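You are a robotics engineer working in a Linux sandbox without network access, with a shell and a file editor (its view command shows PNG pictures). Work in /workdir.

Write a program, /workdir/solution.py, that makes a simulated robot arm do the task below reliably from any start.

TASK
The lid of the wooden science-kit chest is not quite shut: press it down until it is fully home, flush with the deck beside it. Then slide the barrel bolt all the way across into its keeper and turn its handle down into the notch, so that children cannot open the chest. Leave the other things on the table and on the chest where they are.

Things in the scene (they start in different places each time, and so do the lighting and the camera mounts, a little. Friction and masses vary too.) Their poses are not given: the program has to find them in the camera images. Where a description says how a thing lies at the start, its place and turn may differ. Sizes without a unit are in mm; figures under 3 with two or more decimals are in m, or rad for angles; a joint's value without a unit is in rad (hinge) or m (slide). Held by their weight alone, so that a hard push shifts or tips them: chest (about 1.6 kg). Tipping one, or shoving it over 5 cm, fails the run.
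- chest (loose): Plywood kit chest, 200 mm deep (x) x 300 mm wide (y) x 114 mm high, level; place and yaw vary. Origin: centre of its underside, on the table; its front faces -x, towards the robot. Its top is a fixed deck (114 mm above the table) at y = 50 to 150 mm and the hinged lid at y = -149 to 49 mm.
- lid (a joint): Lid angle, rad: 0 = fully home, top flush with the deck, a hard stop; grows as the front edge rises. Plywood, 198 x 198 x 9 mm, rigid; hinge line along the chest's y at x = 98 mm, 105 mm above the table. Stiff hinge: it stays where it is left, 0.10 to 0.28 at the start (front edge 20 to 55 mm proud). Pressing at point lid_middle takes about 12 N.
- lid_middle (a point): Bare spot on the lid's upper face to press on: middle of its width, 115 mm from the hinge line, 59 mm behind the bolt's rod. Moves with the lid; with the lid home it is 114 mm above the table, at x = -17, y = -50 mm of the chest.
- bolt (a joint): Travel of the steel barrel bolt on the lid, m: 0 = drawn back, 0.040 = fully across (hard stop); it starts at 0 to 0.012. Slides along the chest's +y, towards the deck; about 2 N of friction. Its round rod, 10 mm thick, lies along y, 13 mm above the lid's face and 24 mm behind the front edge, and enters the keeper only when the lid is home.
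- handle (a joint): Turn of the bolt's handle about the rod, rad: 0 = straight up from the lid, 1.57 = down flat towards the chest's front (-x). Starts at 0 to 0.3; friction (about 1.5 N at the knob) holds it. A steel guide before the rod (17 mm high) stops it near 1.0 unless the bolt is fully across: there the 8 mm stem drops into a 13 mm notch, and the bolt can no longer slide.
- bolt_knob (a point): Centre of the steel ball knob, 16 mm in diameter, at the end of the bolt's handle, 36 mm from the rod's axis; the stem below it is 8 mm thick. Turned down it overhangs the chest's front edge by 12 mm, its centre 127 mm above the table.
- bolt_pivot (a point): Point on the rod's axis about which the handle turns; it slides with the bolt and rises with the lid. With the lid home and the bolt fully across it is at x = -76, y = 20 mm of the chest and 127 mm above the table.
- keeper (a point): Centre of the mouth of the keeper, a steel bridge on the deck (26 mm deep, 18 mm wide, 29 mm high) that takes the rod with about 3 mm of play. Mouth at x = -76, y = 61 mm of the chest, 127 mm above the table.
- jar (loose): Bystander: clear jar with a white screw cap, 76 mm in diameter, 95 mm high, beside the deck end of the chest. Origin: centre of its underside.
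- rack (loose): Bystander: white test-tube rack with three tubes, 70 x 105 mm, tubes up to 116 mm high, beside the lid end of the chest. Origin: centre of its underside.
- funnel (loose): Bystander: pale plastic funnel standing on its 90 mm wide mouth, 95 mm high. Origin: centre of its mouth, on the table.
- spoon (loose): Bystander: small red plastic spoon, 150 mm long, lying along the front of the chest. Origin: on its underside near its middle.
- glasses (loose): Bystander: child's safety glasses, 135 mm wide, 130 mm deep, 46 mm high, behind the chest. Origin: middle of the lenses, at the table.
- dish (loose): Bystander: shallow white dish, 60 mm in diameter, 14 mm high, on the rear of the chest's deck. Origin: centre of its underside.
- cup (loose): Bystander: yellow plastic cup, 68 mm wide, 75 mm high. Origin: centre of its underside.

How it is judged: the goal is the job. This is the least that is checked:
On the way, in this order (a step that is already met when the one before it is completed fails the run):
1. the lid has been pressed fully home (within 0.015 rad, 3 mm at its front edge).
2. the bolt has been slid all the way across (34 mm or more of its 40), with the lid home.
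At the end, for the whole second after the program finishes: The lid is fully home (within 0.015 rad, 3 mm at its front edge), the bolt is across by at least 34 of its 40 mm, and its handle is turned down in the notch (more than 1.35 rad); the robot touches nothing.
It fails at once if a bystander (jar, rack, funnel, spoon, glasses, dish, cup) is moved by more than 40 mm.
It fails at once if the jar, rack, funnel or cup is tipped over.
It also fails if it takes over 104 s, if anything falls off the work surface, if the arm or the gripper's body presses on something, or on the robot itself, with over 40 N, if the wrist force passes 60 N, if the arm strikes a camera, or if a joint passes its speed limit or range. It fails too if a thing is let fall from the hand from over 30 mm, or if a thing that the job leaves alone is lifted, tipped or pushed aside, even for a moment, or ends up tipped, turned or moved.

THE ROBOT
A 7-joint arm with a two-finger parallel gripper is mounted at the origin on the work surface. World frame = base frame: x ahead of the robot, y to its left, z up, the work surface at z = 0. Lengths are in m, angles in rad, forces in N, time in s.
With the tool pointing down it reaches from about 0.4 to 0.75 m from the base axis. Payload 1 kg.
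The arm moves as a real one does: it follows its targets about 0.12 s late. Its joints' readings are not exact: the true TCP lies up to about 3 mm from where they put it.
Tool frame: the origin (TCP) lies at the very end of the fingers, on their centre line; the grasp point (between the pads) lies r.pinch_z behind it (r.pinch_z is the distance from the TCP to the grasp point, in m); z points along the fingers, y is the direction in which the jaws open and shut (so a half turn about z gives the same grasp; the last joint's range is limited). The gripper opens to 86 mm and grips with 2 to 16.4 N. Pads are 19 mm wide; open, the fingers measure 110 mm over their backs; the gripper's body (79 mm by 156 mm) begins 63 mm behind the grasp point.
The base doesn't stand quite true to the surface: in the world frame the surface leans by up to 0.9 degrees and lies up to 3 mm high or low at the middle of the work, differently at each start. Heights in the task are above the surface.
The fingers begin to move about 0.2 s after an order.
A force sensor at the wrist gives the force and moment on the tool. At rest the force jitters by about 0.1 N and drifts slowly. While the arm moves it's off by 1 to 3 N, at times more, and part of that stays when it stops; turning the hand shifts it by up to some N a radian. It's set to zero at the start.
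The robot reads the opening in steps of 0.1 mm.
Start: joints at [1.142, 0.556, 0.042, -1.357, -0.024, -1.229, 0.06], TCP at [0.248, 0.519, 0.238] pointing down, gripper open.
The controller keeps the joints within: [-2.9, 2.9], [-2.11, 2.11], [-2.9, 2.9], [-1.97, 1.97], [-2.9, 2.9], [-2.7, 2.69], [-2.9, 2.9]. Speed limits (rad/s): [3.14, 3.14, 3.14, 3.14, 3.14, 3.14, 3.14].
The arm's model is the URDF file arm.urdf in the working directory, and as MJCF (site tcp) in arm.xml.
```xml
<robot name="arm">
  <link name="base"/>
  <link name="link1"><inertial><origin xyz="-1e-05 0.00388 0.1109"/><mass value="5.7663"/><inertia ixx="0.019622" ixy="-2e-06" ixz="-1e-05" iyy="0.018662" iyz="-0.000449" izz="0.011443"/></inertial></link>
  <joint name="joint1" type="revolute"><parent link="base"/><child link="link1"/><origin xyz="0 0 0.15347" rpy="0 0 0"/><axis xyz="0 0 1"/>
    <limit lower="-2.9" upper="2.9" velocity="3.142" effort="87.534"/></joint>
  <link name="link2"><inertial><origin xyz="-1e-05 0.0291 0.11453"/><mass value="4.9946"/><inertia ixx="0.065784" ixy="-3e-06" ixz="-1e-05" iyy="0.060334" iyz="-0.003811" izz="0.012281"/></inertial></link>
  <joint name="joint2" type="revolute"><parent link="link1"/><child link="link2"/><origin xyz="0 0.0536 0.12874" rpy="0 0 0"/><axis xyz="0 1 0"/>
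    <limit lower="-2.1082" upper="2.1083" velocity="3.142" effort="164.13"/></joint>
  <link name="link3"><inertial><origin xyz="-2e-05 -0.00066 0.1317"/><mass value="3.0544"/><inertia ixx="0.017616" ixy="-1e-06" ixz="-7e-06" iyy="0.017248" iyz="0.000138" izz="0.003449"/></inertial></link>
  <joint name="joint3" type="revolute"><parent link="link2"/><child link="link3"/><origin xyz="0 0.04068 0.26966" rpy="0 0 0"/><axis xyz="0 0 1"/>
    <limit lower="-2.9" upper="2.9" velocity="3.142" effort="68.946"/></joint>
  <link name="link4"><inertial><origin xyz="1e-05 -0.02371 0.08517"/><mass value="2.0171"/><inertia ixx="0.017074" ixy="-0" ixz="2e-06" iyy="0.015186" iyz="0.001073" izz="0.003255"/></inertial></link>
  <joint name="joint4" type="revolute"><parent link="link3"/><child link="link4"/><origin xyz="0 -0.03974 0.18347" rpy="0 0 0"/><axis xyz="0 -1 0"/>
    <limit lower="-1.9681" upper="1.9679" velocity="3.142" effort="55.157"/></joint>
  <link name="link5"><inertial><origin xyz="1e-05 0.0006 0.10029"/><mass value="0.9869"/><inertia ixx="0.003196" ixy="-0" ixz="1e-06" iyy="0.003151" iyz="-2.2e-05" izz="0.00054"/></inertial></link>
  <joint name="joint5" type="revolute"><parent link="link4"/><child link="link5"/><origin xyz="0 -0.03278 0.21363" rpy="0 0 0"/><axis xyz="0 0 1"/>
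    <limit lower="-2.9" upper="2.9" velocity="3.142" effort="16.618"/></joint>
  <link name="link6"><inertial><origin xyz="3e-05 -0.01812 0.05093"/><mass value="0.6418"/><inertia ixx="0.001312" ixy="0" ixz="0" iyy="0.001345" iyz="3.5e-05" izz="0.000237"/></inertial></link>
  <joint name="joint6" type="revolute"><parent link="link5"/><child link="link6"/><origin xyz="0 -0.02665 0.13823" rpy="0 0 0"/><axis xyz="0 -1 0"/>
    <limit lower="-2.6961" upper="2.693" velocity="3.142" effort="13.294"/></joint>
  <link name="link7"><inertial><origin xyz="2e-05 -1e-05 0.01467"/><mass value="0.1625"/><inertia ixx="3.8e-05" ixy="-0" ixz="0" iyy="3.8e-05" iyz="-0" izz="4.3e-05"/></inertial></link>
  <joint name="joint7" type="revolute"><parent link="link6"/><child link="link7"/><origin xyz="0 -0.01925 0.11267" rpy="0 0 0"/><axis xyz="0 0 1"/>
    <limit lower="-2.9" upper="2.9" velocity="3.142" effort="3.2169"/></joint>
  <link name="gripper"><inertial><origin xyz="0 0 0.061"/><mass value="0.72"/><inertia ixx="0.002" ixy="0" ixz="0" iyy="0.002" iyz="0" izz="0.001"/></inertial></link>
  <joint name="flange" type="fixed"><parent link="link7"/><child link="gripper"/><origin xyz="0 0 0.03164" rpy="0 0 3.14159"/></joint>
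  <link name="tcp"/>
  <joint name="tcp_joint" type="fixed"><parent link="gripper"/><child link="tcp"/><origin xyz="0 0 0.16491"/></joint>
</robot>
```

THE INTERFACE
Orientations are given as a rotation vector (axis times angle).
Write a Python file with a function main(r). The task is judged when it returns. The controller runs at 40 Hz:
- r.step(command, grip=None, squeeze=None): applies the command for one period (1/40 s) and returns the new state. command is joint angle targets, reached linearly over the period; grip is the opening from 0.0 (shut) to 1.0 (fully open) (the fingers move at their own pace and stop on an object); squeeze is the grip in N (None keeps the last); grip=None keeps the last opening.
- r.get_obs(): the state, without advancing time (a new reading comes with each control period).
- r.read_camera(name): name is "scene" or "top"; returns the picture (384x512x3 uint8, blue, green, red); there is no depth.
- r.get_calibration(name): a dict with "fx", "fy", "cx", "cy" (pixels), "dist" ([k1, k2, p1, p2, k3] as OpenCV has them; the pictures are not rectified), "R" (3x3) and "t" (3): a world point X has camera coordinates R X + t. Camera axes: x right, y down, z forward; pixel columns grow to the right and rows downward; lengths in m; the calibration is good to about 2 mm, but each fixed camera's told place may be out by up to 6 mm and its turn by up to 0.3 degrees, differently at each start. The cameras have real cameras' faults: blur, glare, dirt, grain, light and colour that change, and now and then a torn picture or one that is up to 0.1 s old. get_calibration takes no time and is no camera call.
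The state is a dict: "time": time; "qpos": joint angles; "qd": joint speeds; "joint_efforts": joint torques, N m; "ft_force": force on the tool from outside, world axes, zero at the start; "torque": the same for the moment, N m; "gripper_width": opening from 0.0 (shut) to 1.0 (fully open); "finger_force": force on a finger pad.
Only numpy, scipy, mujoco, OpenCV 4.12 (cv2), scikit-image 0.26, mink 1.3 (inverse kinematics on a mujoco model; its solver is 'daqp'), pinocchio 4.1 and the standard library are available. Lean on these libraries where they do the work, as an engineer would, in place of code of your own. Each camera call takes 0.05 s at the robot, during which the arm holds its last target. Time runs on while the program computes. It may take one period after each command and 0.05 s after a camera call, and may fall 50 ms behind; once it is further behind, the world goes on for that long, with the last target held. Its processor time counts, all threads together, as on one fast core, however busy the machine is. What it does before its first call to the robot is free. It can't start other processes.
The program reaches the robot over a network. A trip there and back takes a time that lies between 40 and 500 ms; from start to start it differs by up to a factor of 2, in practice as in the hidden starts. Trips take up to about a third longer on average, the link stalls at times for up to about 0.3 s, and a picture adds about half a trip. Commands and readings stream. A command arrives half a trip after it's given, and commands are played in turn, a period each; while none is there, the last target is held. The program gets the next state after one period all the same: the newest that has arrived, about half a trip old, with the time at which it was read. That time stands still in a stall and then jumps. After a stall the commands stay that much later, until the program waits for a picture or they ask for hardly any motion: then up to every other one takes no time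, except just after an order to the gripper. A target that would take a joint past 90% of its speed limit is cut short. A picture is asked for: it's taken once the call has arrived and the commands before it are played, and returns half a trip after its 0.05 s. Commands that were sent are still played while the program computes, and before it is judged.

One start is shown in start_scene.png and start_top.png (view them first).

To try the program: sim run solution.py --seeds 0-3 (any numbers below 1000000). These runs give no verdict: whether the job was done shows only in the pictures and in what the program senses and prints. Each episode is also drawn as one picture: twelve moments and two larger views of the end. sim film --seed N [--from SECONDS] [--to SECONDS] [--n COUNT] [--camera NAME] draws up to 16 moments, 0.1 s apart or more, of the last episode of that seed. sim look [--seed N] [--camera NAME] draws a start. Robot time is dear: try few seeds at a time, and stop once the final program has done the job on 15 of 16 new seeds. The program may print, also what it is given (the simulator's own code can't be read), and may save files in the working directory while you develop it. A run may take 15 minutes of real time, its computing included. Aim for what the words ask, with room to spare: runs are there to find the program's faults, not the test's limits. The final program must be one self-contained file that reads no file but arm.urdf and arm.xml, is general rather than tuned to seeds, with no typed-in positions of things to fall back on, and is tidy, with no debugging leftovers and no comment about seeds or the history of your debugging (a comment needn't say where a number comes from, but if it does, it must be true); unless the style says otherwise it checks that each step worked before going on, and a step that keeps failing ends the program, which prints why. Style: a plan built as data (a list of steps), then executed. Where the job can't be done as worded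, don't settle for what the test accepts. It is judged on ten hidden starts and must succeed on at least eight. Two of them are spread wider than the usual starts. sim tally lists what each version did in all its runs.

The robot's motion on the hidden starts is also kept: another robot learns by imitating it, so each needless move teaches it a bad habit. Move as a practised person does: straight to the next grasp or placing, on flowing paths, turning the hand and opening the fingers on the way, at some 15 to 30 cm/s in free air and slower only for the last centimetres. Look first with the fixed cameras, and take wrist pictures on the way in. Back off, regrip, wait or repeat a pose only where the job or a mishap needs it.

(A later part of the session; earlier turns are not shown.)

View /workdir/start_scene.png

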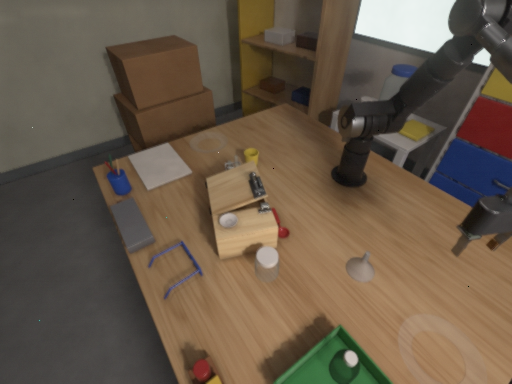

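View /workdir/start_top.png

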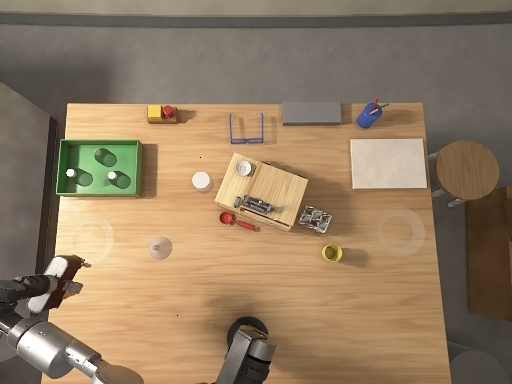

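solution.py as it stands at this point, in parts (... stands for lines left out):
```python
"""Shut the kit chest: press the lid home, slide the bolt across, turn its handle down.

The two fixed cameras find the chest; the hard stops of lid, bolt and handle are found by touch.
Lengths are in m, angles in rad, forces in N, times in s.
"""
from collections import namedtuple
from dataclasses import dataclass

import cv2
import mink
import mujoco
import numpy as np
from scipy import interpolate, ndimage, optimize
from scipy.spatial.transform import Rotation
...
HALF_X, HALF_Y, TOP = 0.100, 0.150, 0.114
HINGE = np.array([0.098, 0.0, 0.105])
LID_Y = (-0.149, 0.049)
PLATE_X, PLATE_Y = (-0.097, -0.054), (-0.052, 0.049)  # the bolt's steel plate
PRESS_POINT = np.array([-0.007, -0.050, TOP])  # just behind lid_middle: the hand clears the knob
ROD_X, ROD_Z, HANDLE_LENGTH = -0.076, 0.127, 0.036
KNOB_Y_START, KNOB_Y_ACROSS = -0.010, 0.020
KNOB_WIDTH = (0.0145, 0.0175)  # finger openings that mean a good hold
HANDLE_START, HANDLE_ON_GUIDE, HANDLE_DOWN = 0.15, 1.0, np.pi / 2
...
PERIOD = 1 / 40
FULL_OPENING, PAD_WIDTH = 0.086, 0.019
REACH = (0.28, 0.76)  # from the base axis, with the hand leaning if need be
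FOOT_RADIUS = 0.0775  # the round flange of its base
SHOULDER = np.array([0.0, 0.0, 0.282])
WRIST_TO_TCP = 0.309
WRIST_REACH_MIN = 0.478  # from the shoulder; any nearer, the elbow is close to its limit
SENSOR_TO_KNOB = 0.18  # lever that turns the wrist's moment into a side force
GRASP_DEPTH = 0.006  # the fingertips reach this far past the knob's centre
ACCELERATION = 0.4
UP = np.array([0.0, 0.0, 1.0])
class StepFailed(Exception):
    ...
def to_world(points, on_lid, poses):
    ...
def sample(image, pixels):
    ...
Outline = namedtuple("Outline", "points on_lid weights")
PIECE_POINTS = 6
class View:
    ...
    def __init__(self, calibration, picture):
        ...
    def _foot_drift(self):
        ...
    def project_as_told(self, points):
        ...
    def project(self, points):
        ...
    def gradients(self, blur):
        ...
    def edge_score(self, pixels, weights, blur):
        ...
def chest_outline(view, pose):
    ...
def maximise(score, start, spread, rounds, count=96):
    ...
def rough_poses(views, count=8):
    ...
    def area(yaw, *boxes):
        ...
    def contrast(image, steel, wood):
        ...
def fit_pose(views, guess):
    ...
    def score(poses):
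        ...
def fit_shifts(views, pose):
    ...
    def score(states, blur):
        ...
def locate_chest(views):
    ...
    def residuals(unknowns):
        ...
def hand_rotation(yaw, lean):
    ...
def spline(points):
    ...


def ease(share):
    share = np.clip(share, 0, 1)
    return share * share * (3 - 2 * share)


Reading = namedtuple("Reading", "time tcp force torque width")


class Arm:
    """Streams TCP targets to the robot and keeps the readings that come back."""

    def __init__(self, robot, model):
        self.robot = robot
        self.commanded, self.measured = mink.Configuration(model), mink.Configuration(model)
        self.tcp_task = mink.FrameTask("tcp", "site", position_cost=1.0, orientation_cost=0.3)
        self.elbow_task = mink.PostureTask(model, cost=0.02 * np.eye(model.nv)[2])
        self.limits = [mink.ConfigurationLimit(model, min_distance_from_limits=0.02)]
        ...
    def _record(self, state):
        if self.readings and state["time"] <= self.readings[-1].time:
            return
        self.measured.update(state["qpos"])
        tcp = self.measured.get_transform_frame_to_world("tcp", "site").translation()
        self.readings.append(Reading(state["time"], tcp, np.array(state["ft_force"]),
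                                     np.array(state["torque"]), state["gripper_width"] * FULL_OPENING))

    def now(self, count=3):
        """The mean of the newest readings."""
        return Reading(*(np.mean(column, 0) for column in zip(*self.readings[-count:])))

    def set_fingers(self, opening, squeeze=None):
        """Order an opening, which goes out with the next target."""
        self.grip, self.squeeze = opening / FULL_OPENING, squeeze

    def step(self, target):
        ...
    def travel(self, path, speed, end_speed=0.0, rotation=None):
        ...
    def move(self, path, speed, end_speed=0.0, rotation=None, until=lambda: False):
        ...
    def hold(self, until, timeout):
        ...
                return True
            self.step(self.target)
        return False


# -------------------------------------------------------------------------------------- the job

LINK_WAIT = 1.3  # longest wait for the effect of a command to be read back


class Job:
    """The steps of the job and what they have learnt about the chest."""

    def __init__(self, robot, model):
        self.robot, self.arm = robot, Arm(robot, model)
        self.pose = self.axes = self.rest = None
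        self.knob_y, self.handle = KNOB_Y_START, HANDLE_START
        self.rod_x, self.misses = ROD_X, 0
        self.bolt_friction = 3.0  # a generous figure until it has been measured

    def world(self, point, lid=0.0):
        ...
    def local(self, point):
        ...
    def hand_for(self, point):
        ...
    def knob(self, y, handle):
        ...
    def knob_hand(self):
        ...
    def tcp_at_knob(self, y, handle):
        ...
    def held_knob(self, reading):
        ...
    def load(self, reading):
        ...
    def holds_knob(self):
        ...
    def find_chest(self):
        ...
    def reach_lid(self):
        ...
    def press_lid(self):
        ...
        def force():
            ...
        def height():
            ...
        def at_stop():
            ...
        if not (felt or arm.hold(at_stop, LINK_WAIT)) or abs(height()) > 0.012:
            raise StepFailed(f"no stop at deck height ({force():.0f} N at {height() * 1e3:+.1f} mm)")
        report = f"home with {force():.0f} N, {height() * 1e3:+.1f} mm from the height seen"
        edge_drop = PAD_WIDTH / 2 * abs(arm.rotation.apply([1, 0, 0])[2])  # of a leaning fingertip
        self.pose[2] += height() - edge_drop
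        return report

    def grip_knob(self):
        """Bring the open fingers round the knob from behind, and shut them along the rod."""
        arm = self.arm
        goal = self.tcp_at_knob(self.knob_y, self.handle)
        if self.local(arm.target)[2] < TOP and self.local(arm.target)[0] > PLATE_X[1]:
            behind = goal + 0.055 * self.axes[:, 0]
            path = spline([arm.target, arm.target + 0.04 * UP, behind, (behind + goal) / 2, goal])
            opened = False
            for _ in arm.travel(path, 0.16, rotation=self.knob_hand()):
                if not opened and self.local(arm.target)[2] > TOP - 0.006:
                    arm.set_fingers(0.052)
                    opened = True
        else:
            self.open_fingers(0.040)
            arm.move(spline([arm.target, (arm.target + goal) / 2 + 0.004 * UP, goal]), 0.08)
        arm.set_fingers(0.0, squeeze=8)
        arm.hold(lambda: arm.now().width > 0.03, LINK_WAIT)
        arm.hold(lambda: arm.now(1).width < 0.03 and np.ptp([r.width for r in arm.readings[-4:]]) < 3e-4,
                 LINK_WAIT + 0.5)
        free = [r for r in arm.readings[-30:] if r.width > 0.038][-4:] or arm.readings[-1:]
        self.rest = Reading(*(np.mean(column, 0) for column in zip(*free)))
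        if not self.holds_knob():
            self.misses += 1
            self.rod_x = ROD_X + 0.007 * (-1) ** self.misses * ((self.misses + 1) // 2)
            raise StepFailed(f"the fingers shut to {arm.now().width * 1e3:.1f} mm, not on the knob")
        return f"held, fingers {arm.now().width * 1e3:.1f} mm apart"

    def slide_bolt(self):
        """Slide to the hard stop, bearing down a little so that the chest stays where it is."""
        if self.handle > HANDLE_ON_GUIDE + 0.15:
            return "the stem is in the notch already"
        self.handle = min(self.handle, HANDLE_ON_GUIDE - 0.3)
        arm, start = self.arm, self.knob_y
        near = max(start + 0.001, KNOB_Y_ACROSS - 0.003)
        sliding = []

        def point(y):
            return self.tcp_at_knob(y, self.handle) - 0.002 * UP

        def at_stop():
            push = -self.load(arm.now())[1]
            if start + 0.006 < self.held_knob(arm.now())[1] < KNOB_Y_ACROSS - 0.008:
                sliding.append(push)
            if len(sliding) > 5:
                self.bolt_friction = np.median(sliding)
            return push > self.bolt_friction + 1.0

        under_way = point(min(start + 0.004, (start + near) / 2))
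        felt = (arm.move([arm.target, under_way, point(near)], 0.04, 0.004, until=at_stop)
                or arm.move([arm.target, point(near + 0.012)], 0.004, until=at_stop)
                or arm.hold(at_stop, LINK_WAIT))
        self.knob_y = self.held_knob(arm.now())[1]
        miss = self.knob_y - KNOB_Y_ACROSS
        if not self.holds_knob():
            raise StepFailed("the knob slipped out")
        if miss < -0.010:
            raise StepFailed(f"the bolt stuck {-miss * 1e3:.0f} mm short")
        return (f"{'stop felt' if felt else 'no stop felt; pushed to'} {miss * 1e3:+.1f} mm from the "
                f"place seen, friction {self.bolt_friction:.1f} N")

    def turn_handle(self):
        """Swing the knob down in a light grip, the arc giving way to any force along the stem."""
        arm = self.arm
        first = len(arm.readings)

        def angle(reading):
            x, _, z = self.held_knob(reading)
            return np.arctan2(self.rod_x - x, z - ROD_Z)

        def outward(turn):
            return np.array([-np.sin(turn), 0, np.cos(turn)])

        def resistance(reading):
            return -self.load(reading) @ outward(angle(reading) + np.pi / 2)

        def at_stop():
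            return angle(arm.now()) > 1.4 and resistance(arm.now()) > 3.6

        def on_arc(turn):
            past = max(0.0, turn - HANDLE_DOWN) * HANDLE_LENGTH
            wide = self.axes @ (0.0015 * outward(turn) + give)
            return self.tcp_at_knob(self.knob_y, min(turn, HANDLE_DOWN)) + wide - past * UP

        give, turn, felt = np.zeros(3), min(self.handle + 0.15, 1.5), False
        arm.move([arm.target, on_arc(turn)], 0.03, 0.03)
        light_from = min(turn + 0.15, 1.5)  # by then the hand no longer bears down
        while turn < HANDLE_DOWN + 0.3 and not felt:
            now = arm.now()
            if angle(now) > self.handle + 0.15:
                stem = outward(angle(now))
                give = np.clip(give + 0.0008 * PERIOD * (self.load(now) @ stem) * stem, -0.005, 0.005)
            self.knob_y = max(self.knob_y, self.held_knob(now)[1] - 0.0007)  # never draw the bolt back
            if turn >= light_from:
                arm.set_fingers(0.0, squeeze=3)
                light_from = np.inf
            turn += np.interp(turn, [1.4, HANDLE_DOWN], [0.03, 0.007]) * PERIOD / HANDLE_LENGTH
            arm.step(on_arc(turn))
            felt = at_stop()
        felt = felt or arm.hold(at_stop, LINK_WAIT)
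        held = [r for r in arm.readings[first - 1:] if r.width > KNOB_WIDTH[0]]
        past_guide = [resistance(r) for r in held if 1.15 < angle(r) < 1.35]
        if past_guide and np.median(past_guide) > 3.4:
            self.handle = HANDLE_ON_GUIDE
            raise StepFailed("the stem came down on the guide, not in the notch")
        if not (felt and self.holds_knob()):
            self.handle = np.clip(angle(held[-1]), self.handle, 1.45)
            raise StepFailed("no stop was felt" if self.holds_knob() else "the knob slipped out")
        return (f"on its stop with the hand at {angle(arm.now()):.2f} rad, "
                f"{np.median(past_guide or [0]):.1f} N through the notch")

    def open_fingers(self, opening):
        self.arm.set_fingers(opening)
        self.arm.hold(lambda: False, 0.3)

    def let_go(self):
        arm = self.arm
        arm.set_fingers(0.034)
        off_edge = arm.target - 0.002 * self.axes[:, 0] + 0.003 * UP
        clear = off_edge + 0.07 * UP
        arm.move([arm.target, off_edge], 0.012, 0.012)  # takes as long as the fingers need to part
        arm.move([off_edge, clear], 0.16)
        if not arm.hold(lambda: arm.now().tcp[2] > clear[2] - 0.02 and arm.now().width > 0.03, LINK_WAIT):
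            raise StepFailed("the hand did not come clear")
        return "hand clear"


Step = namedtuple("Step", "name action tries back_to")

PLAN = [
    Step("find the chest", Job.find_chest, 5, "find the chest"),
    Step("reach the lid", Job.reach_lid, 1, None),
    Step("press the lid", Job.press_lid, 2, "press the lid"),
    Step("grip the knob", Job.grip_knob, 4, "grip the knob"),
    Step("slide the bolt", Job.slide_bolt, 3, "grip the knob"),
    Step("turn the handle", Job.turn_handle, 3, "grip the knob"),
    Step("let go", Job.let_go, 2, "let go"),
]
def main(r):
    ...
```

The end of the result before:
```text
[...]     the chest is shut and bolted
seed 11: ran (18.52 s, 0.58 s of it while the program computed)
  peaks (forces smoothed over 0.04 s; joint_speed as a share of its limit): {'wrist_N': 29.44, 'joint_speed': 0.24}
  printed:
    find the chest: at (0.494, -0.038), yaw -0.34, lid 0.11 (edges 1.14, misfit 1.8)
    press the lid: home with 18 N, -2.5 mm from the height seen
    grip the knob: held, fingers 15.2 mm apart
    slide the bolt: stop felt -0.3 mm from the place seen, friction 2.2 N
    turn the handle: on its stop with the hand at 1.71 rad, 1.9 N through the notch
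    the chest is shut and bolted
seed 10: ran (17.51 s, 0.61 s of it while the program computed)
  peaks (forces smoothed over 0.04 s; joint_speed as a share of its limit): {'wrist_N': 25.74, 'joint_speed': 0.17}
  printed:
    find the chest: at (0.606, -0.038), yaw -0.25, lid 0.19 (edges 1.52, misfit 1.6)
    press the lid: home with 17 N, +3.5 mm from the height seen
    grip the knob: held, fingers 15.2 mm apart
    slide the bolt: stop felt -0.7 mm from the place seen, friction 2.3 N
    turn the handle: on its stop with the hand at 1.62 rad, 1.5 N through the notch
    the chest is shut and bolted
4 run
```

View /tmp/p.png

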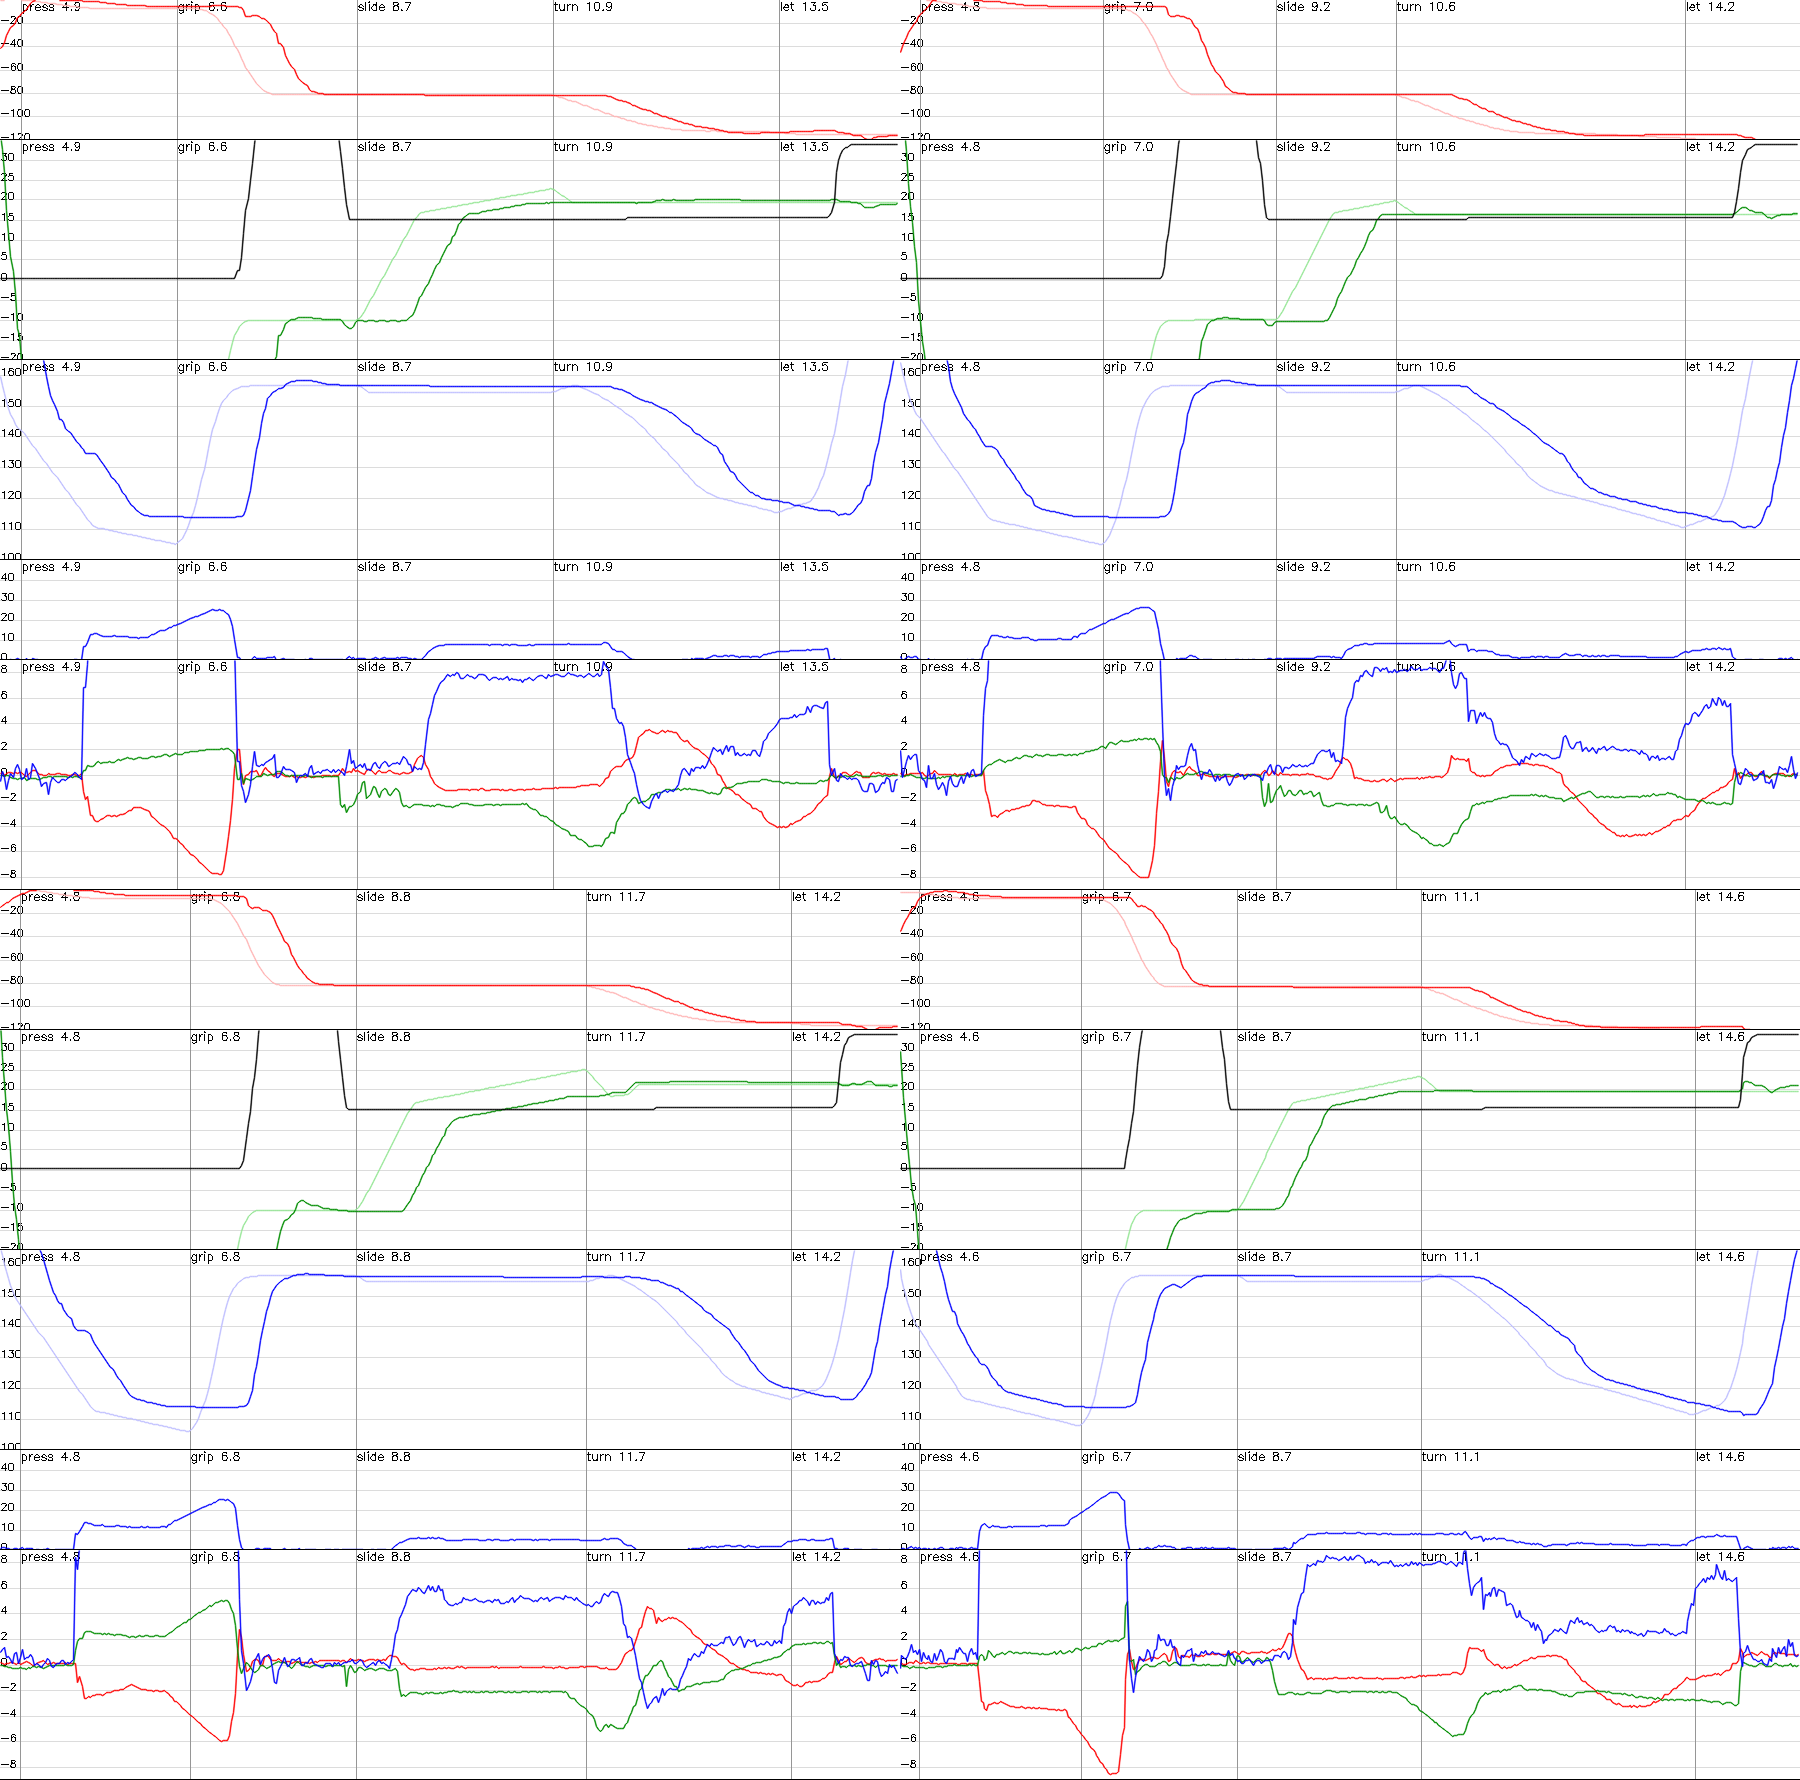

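```bash
cd /workdir; python - <<'E'
s=open('solution.py').read()
def rep(a,b):
    global s
    assert s.count(a)==1,a
    s=s.replace(a,b)
a=s.index('    def grip_knob'); b=s.index('    def slide_bolt')
s=s[:a]+'''    def reach_knob(self):
        """Rise off the lid, opening the fingers, and bring them round the knob from behind."""
        arm = self.arm
        goal = self.tcp_at_knob(self.knob_y, self.handle)
        behind = goal + 0.055 * self.axes[:, 0]
        path = spline([arm.target, arm.target + 0.04 * UP, behind, (behind + goal) / 2, goal])
        opened = False
        for _ in arm.travel(path, 0.16, rotation=self.knob_hand()):
            if not opened and self.local(arm.target)[2] > TOP - 0.006:
                arm.set_fingers(OPEN_FOR_KNOB)
                opened = True
        return "fingers either side of it"

    def reach_knob_again(self):
        """Open the fingers and shift them to where the knob is now thought to be."""
        arm = self.arm
        goal = self.tcp_at_knob(self.knob_y, self.handle)
        arm.set_fingers(OPEN_FOR_KNOB)
        arm.hold(lambda: arm.now().width > 0.03, LINK_WAIT)
        arm.move([arm.target, goal], 0.08)

    def grip_knob(self):
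        """Shut the jaws along the rod, so that the knob can later turn between the pads."""
        arm = self.arm

        def shut():
            widths = [reading.width for reading in arm.readings[-4:]]
            return max(widths) < 0.03 and np.ptp(widths) < 0.0003

        arm.set_fingers(0.0, squeeze=8)
        if not (arm.hold(lambda: arm.now().width > OPEN_FOR_KNOB - 0.003, LINK_WAIT)
                and arm.hold(shut, LINK_WAIT + 0.5)):
            raise StepFailed("the fingers did not open and shut")
        self.rest = mean_reading([r for r in arm.readings if r.width > OPEN_FOR_KNOB - 0.003][-10:])
        if not self.holds_knob():
            self.rod_x = ROD_X + next(self.search, 0.0)
            raise StepFailed(f"the fingers shut to {arm.now().width * 1e3:.1f} mm, not on the knob")
        return f"held, fingers {arm.now().width * 1e3:.1f} mm apart"

'''+s[b:]
rep("self.rod_x, self.misses = ROD_X, 0\n","self.rod_x = ROD_X\n        self.search = iter([-0.008, 0.008, -0.016, 0.016])  # where to try the rod after a missed grip\n")
rep("""Reading = namedtuple("Reading", "time tcp force torque width")
""","""Reading = namedtuple("Reading", "time tcp force torque width")


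def mean_reading(readings):
    return Reading(*(np.mean(column, 0) for column in zip(*readings)))
""")
rep("""    def now(self, count=3):
        \"\"\"The mean of the newest readings.\"\"\"
        return Reading(*(np.mean(column, 0) for column in zip(*self.readings[-count:])))""","""    def now(self):
        \"\"\"The newest readings, smoothed.\"\"\"
        return mean_reading(self.readings[-3:])""")
rep("""    def open_fingers(self, opening):
        self.arm.set_fingers(opening)
        self.arm.hold(lambda: False, 0.3)

""","")
rep("LINK_WAIT = 1.3  # longest wait for the effect of a command to be read back\n","LINK_WAIT = 1.5  # longest wait for the effect of a command to be read back\nOPEN_FOR_KNOB = 0.052\n")
rep("angle(arm.now()) > 1.4 and resistance(arm.now()) > 3.6","angle(arm.now()) > 1.5 and resistance(arm.now()) > 3.8")
rep("np.median(past_guide) > 3.4","np.median(past_guide) > 3.8")
rep("squeeze=3)","squeeze=3.4)")
a=s.index('Step = namedtuple')
s=s[:a]+'''# A step that fails is followed by its `recover` action, if any, and the plan resumes at `back_to`.
Step = namedtuple("Step", "name action tries recover back_to", defaults=(1, None, None))

PLAN = [
    Step("find the chest", Job.find_chest, 6),
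    Step("reach the lid", Job.reach_lid),
    Step("press the lid", Job.press_lid, 2),
    Step("reach the knob", Job.reach_knob),
    Step("grip the knob", Job.grip_knob, 5, Job.reach_knob_again),
    Step("slide the bolt", Job.slide_bolt, 3, Job.reach_knob_again, "grip the knob"),
    Step("turn the handle", Job.turn_handle, 3, Job.reach_knob_again, "grip the knob"),
    Step("let go", Job.let_go, 2),
]


def main(r):
    cv2.setNumThreads(1)
    job = Job(r, mujoco.MjModel.from_xml_path("arm.xml"))
    names = [step.name for step in PLAN]
    failures = dict.fromkeys(names, 0)
    index = 0
    while index < len(PLAN):
        step = PLAN[index]
        try:
            print(f"{step.name}: {step.action(job)}")
            index += 1
        except StepFailed as reason:
            print(f"{step.name} failed: {reason}")
            failures[step.name] += 1
            if failures[step.name] >= step.tries:
                print(f"giving up: could not {step.name}")
                if job.pose is not None:
                    job.withdraw()
                return
            if step.recover:
                step.recover(job)
            index = names.index(step.back_to or step.name)
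    print("the chest is shut and bolted")
'''
a=s.index('    def let_go'); b=s.index('# A step that fails')
s=s[:a]+'''    def withdraw(self):
        """Open the fingers and lift the hand clear."""
        arm = self.arm
        arm.set_fingers(0.034)
        off_edge = arm.target - 0.002 * self.axes[:, 0] + 0.003 * UP
        arm.move([arm.target, off_edge], 0.012, 0.012)  # takes as long as the fingers need to part
        arm.move([off_edge, off_edge + 0.07 * UP], 0.16)

    def let_go(self):
        arm = self.arm
        self.withdraw()
        if not arm.hold(lambda: arm.now().tcp[2] > arm.target[2] - 0.02 and arm.now().width > 0.03, LINK_WAIT):
            raise StepFailed("the hand did not come clear")
        return "hand clear"


'''+s[b:]
rep("from dataclasses import dataclass\n","")
open('solution.py','w').write(s)
E
inj(){ cat solution.py > dev.py; echo "$1" >> dev.py; cat wrap_tail.py >> dev.py; echo "== $3"; sim run dev.py --seeds $2 | grep -v 'reach the\|let go\|drawn\|find the\|printed\|press the'; }
off(){ echo "
_f=Job.find_chest
def _g(j):
    o=_f(j); j.pose[:3]+=j.axes@np.array([$1,$2,0]); return o
PLAN[0]=PLAN[0]._replace(action=_g)"; }
inj "$(off 0.007 0.005)" 9 "x+7 y+5"; inj "$(off -0.006 -0.005)" 2 "x-6 y-5"; inj "$(off 0.014 0)" 1 "x+14"
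inj "
_s=Job.slide_bolt; _n=[0]
def _g(j):
    _n[0]+=1
    if _n[0]>1: return _s(j)
    j.knob_y=0.010; j.bolt_friction=2.2; j.arm.move([j.arm.target,j.tcp_at_knob(j.knob_y,j.handle)],.03); return 'left short'
PLAN[5]=PLAN[5]._replace(action=_g)" 10 short; python plot.py -4 -3 -2 -1
```

View /tmp/p.png

```text
== x+7 y+5
seed 9: ran (18.53 s, 0.59 s of it while the program computed)
  peaks (forces smoothed over 0.04 s; joint_speed as a share of its limit): {'wrist_N': 26.46, 'joint_speed': 0.19}
    grip the knob failed: the fingers shut to 13.6 mm, not on the knob
    grip the knob: held, fingers 15.2 mm apart
    slide the bolt: stop felt -6.6 mm from the place seen, friction 2.1 N
    turn the handle: on its stop with the hand at 1.60 rad, 1.6 N through the notch
    the chest is shut and bolted
1 run
== x-6 y-5
seed 2: ran (32.07 s, 0.61 s of it while the program computed)
  peaks (forces smoothed over 0.04 s; joint_speed as a share of its limit): {'wrist_N': 27.58, 'joint_speed': 0.17}
    grip the knob: held, fingers 14.8 mm apart
    slide the bolt: stop felt +1.4 mm from the place seen, friction 2.3 N
    turn the handle failed: the knob slipped out
    grip the knob failed: the fingers shut to 0.4 mm, not on the knob
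    grip the knob failed: the fingers shut to 0.4 mm, not on the knob
    grip the knob failed: the fingers shut to 0.4 mm, not on the knob
    grip the knob failed: the fingers shut to 0.4 mm, not on the knob
    grip the knob failed: the fingers shut to 0.4 mm, not on the knob
    giving up: could not grip the knob
1 run
== x+14
seed 1: ran (21.52 s, 0.6 s of it while the program computed)
  peaks (forces smoothed over 0.04 s; joint_speed as a share of its limit): {'wrist_N': 23.0, 'joint_speed': 0.18}
    grip the knob failed: the fingers shut to 0.4 mm, not on the knob
    grip the knob failed: the fingers shut to 14.0 mm, not on the knob
    grip the knob failed: the fingers shut to 0.4 mm, not on the knob
    grip the knob: held, fingers 15.2 mm apart
    slide the bolt: stop felt -3.1 mm from the place seen, friction 2.2 N
    turn the handle: on its stop with the hand at 1.60 rad, 1.3 N through the notch
    the chest is shut and bolted
1 run
== short
seed 10: ran (23.17 s, 0.61 s of it while the program computed)
  peaks (forces smoothed over 0.04 s; joint_speed as a share of its limit): {'wrist_N': 25.74, 'joint_speed': 0.17}
    grip the knob: held, fingers 15.2 mm apart
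    slide the bolt: left short
    turn the handle failed: the stem came down on the guide, not in the notch
    grip the knob: held, fingers 15.2 mm apart
    slide the bolt: stop felt +4.7 mm from the place seen, friction 2.2 N
    turn the handle: on its stop with the hand at 1.59 rad, 1.1 N through the notch
    the chest is shut and bolted
1 run
```

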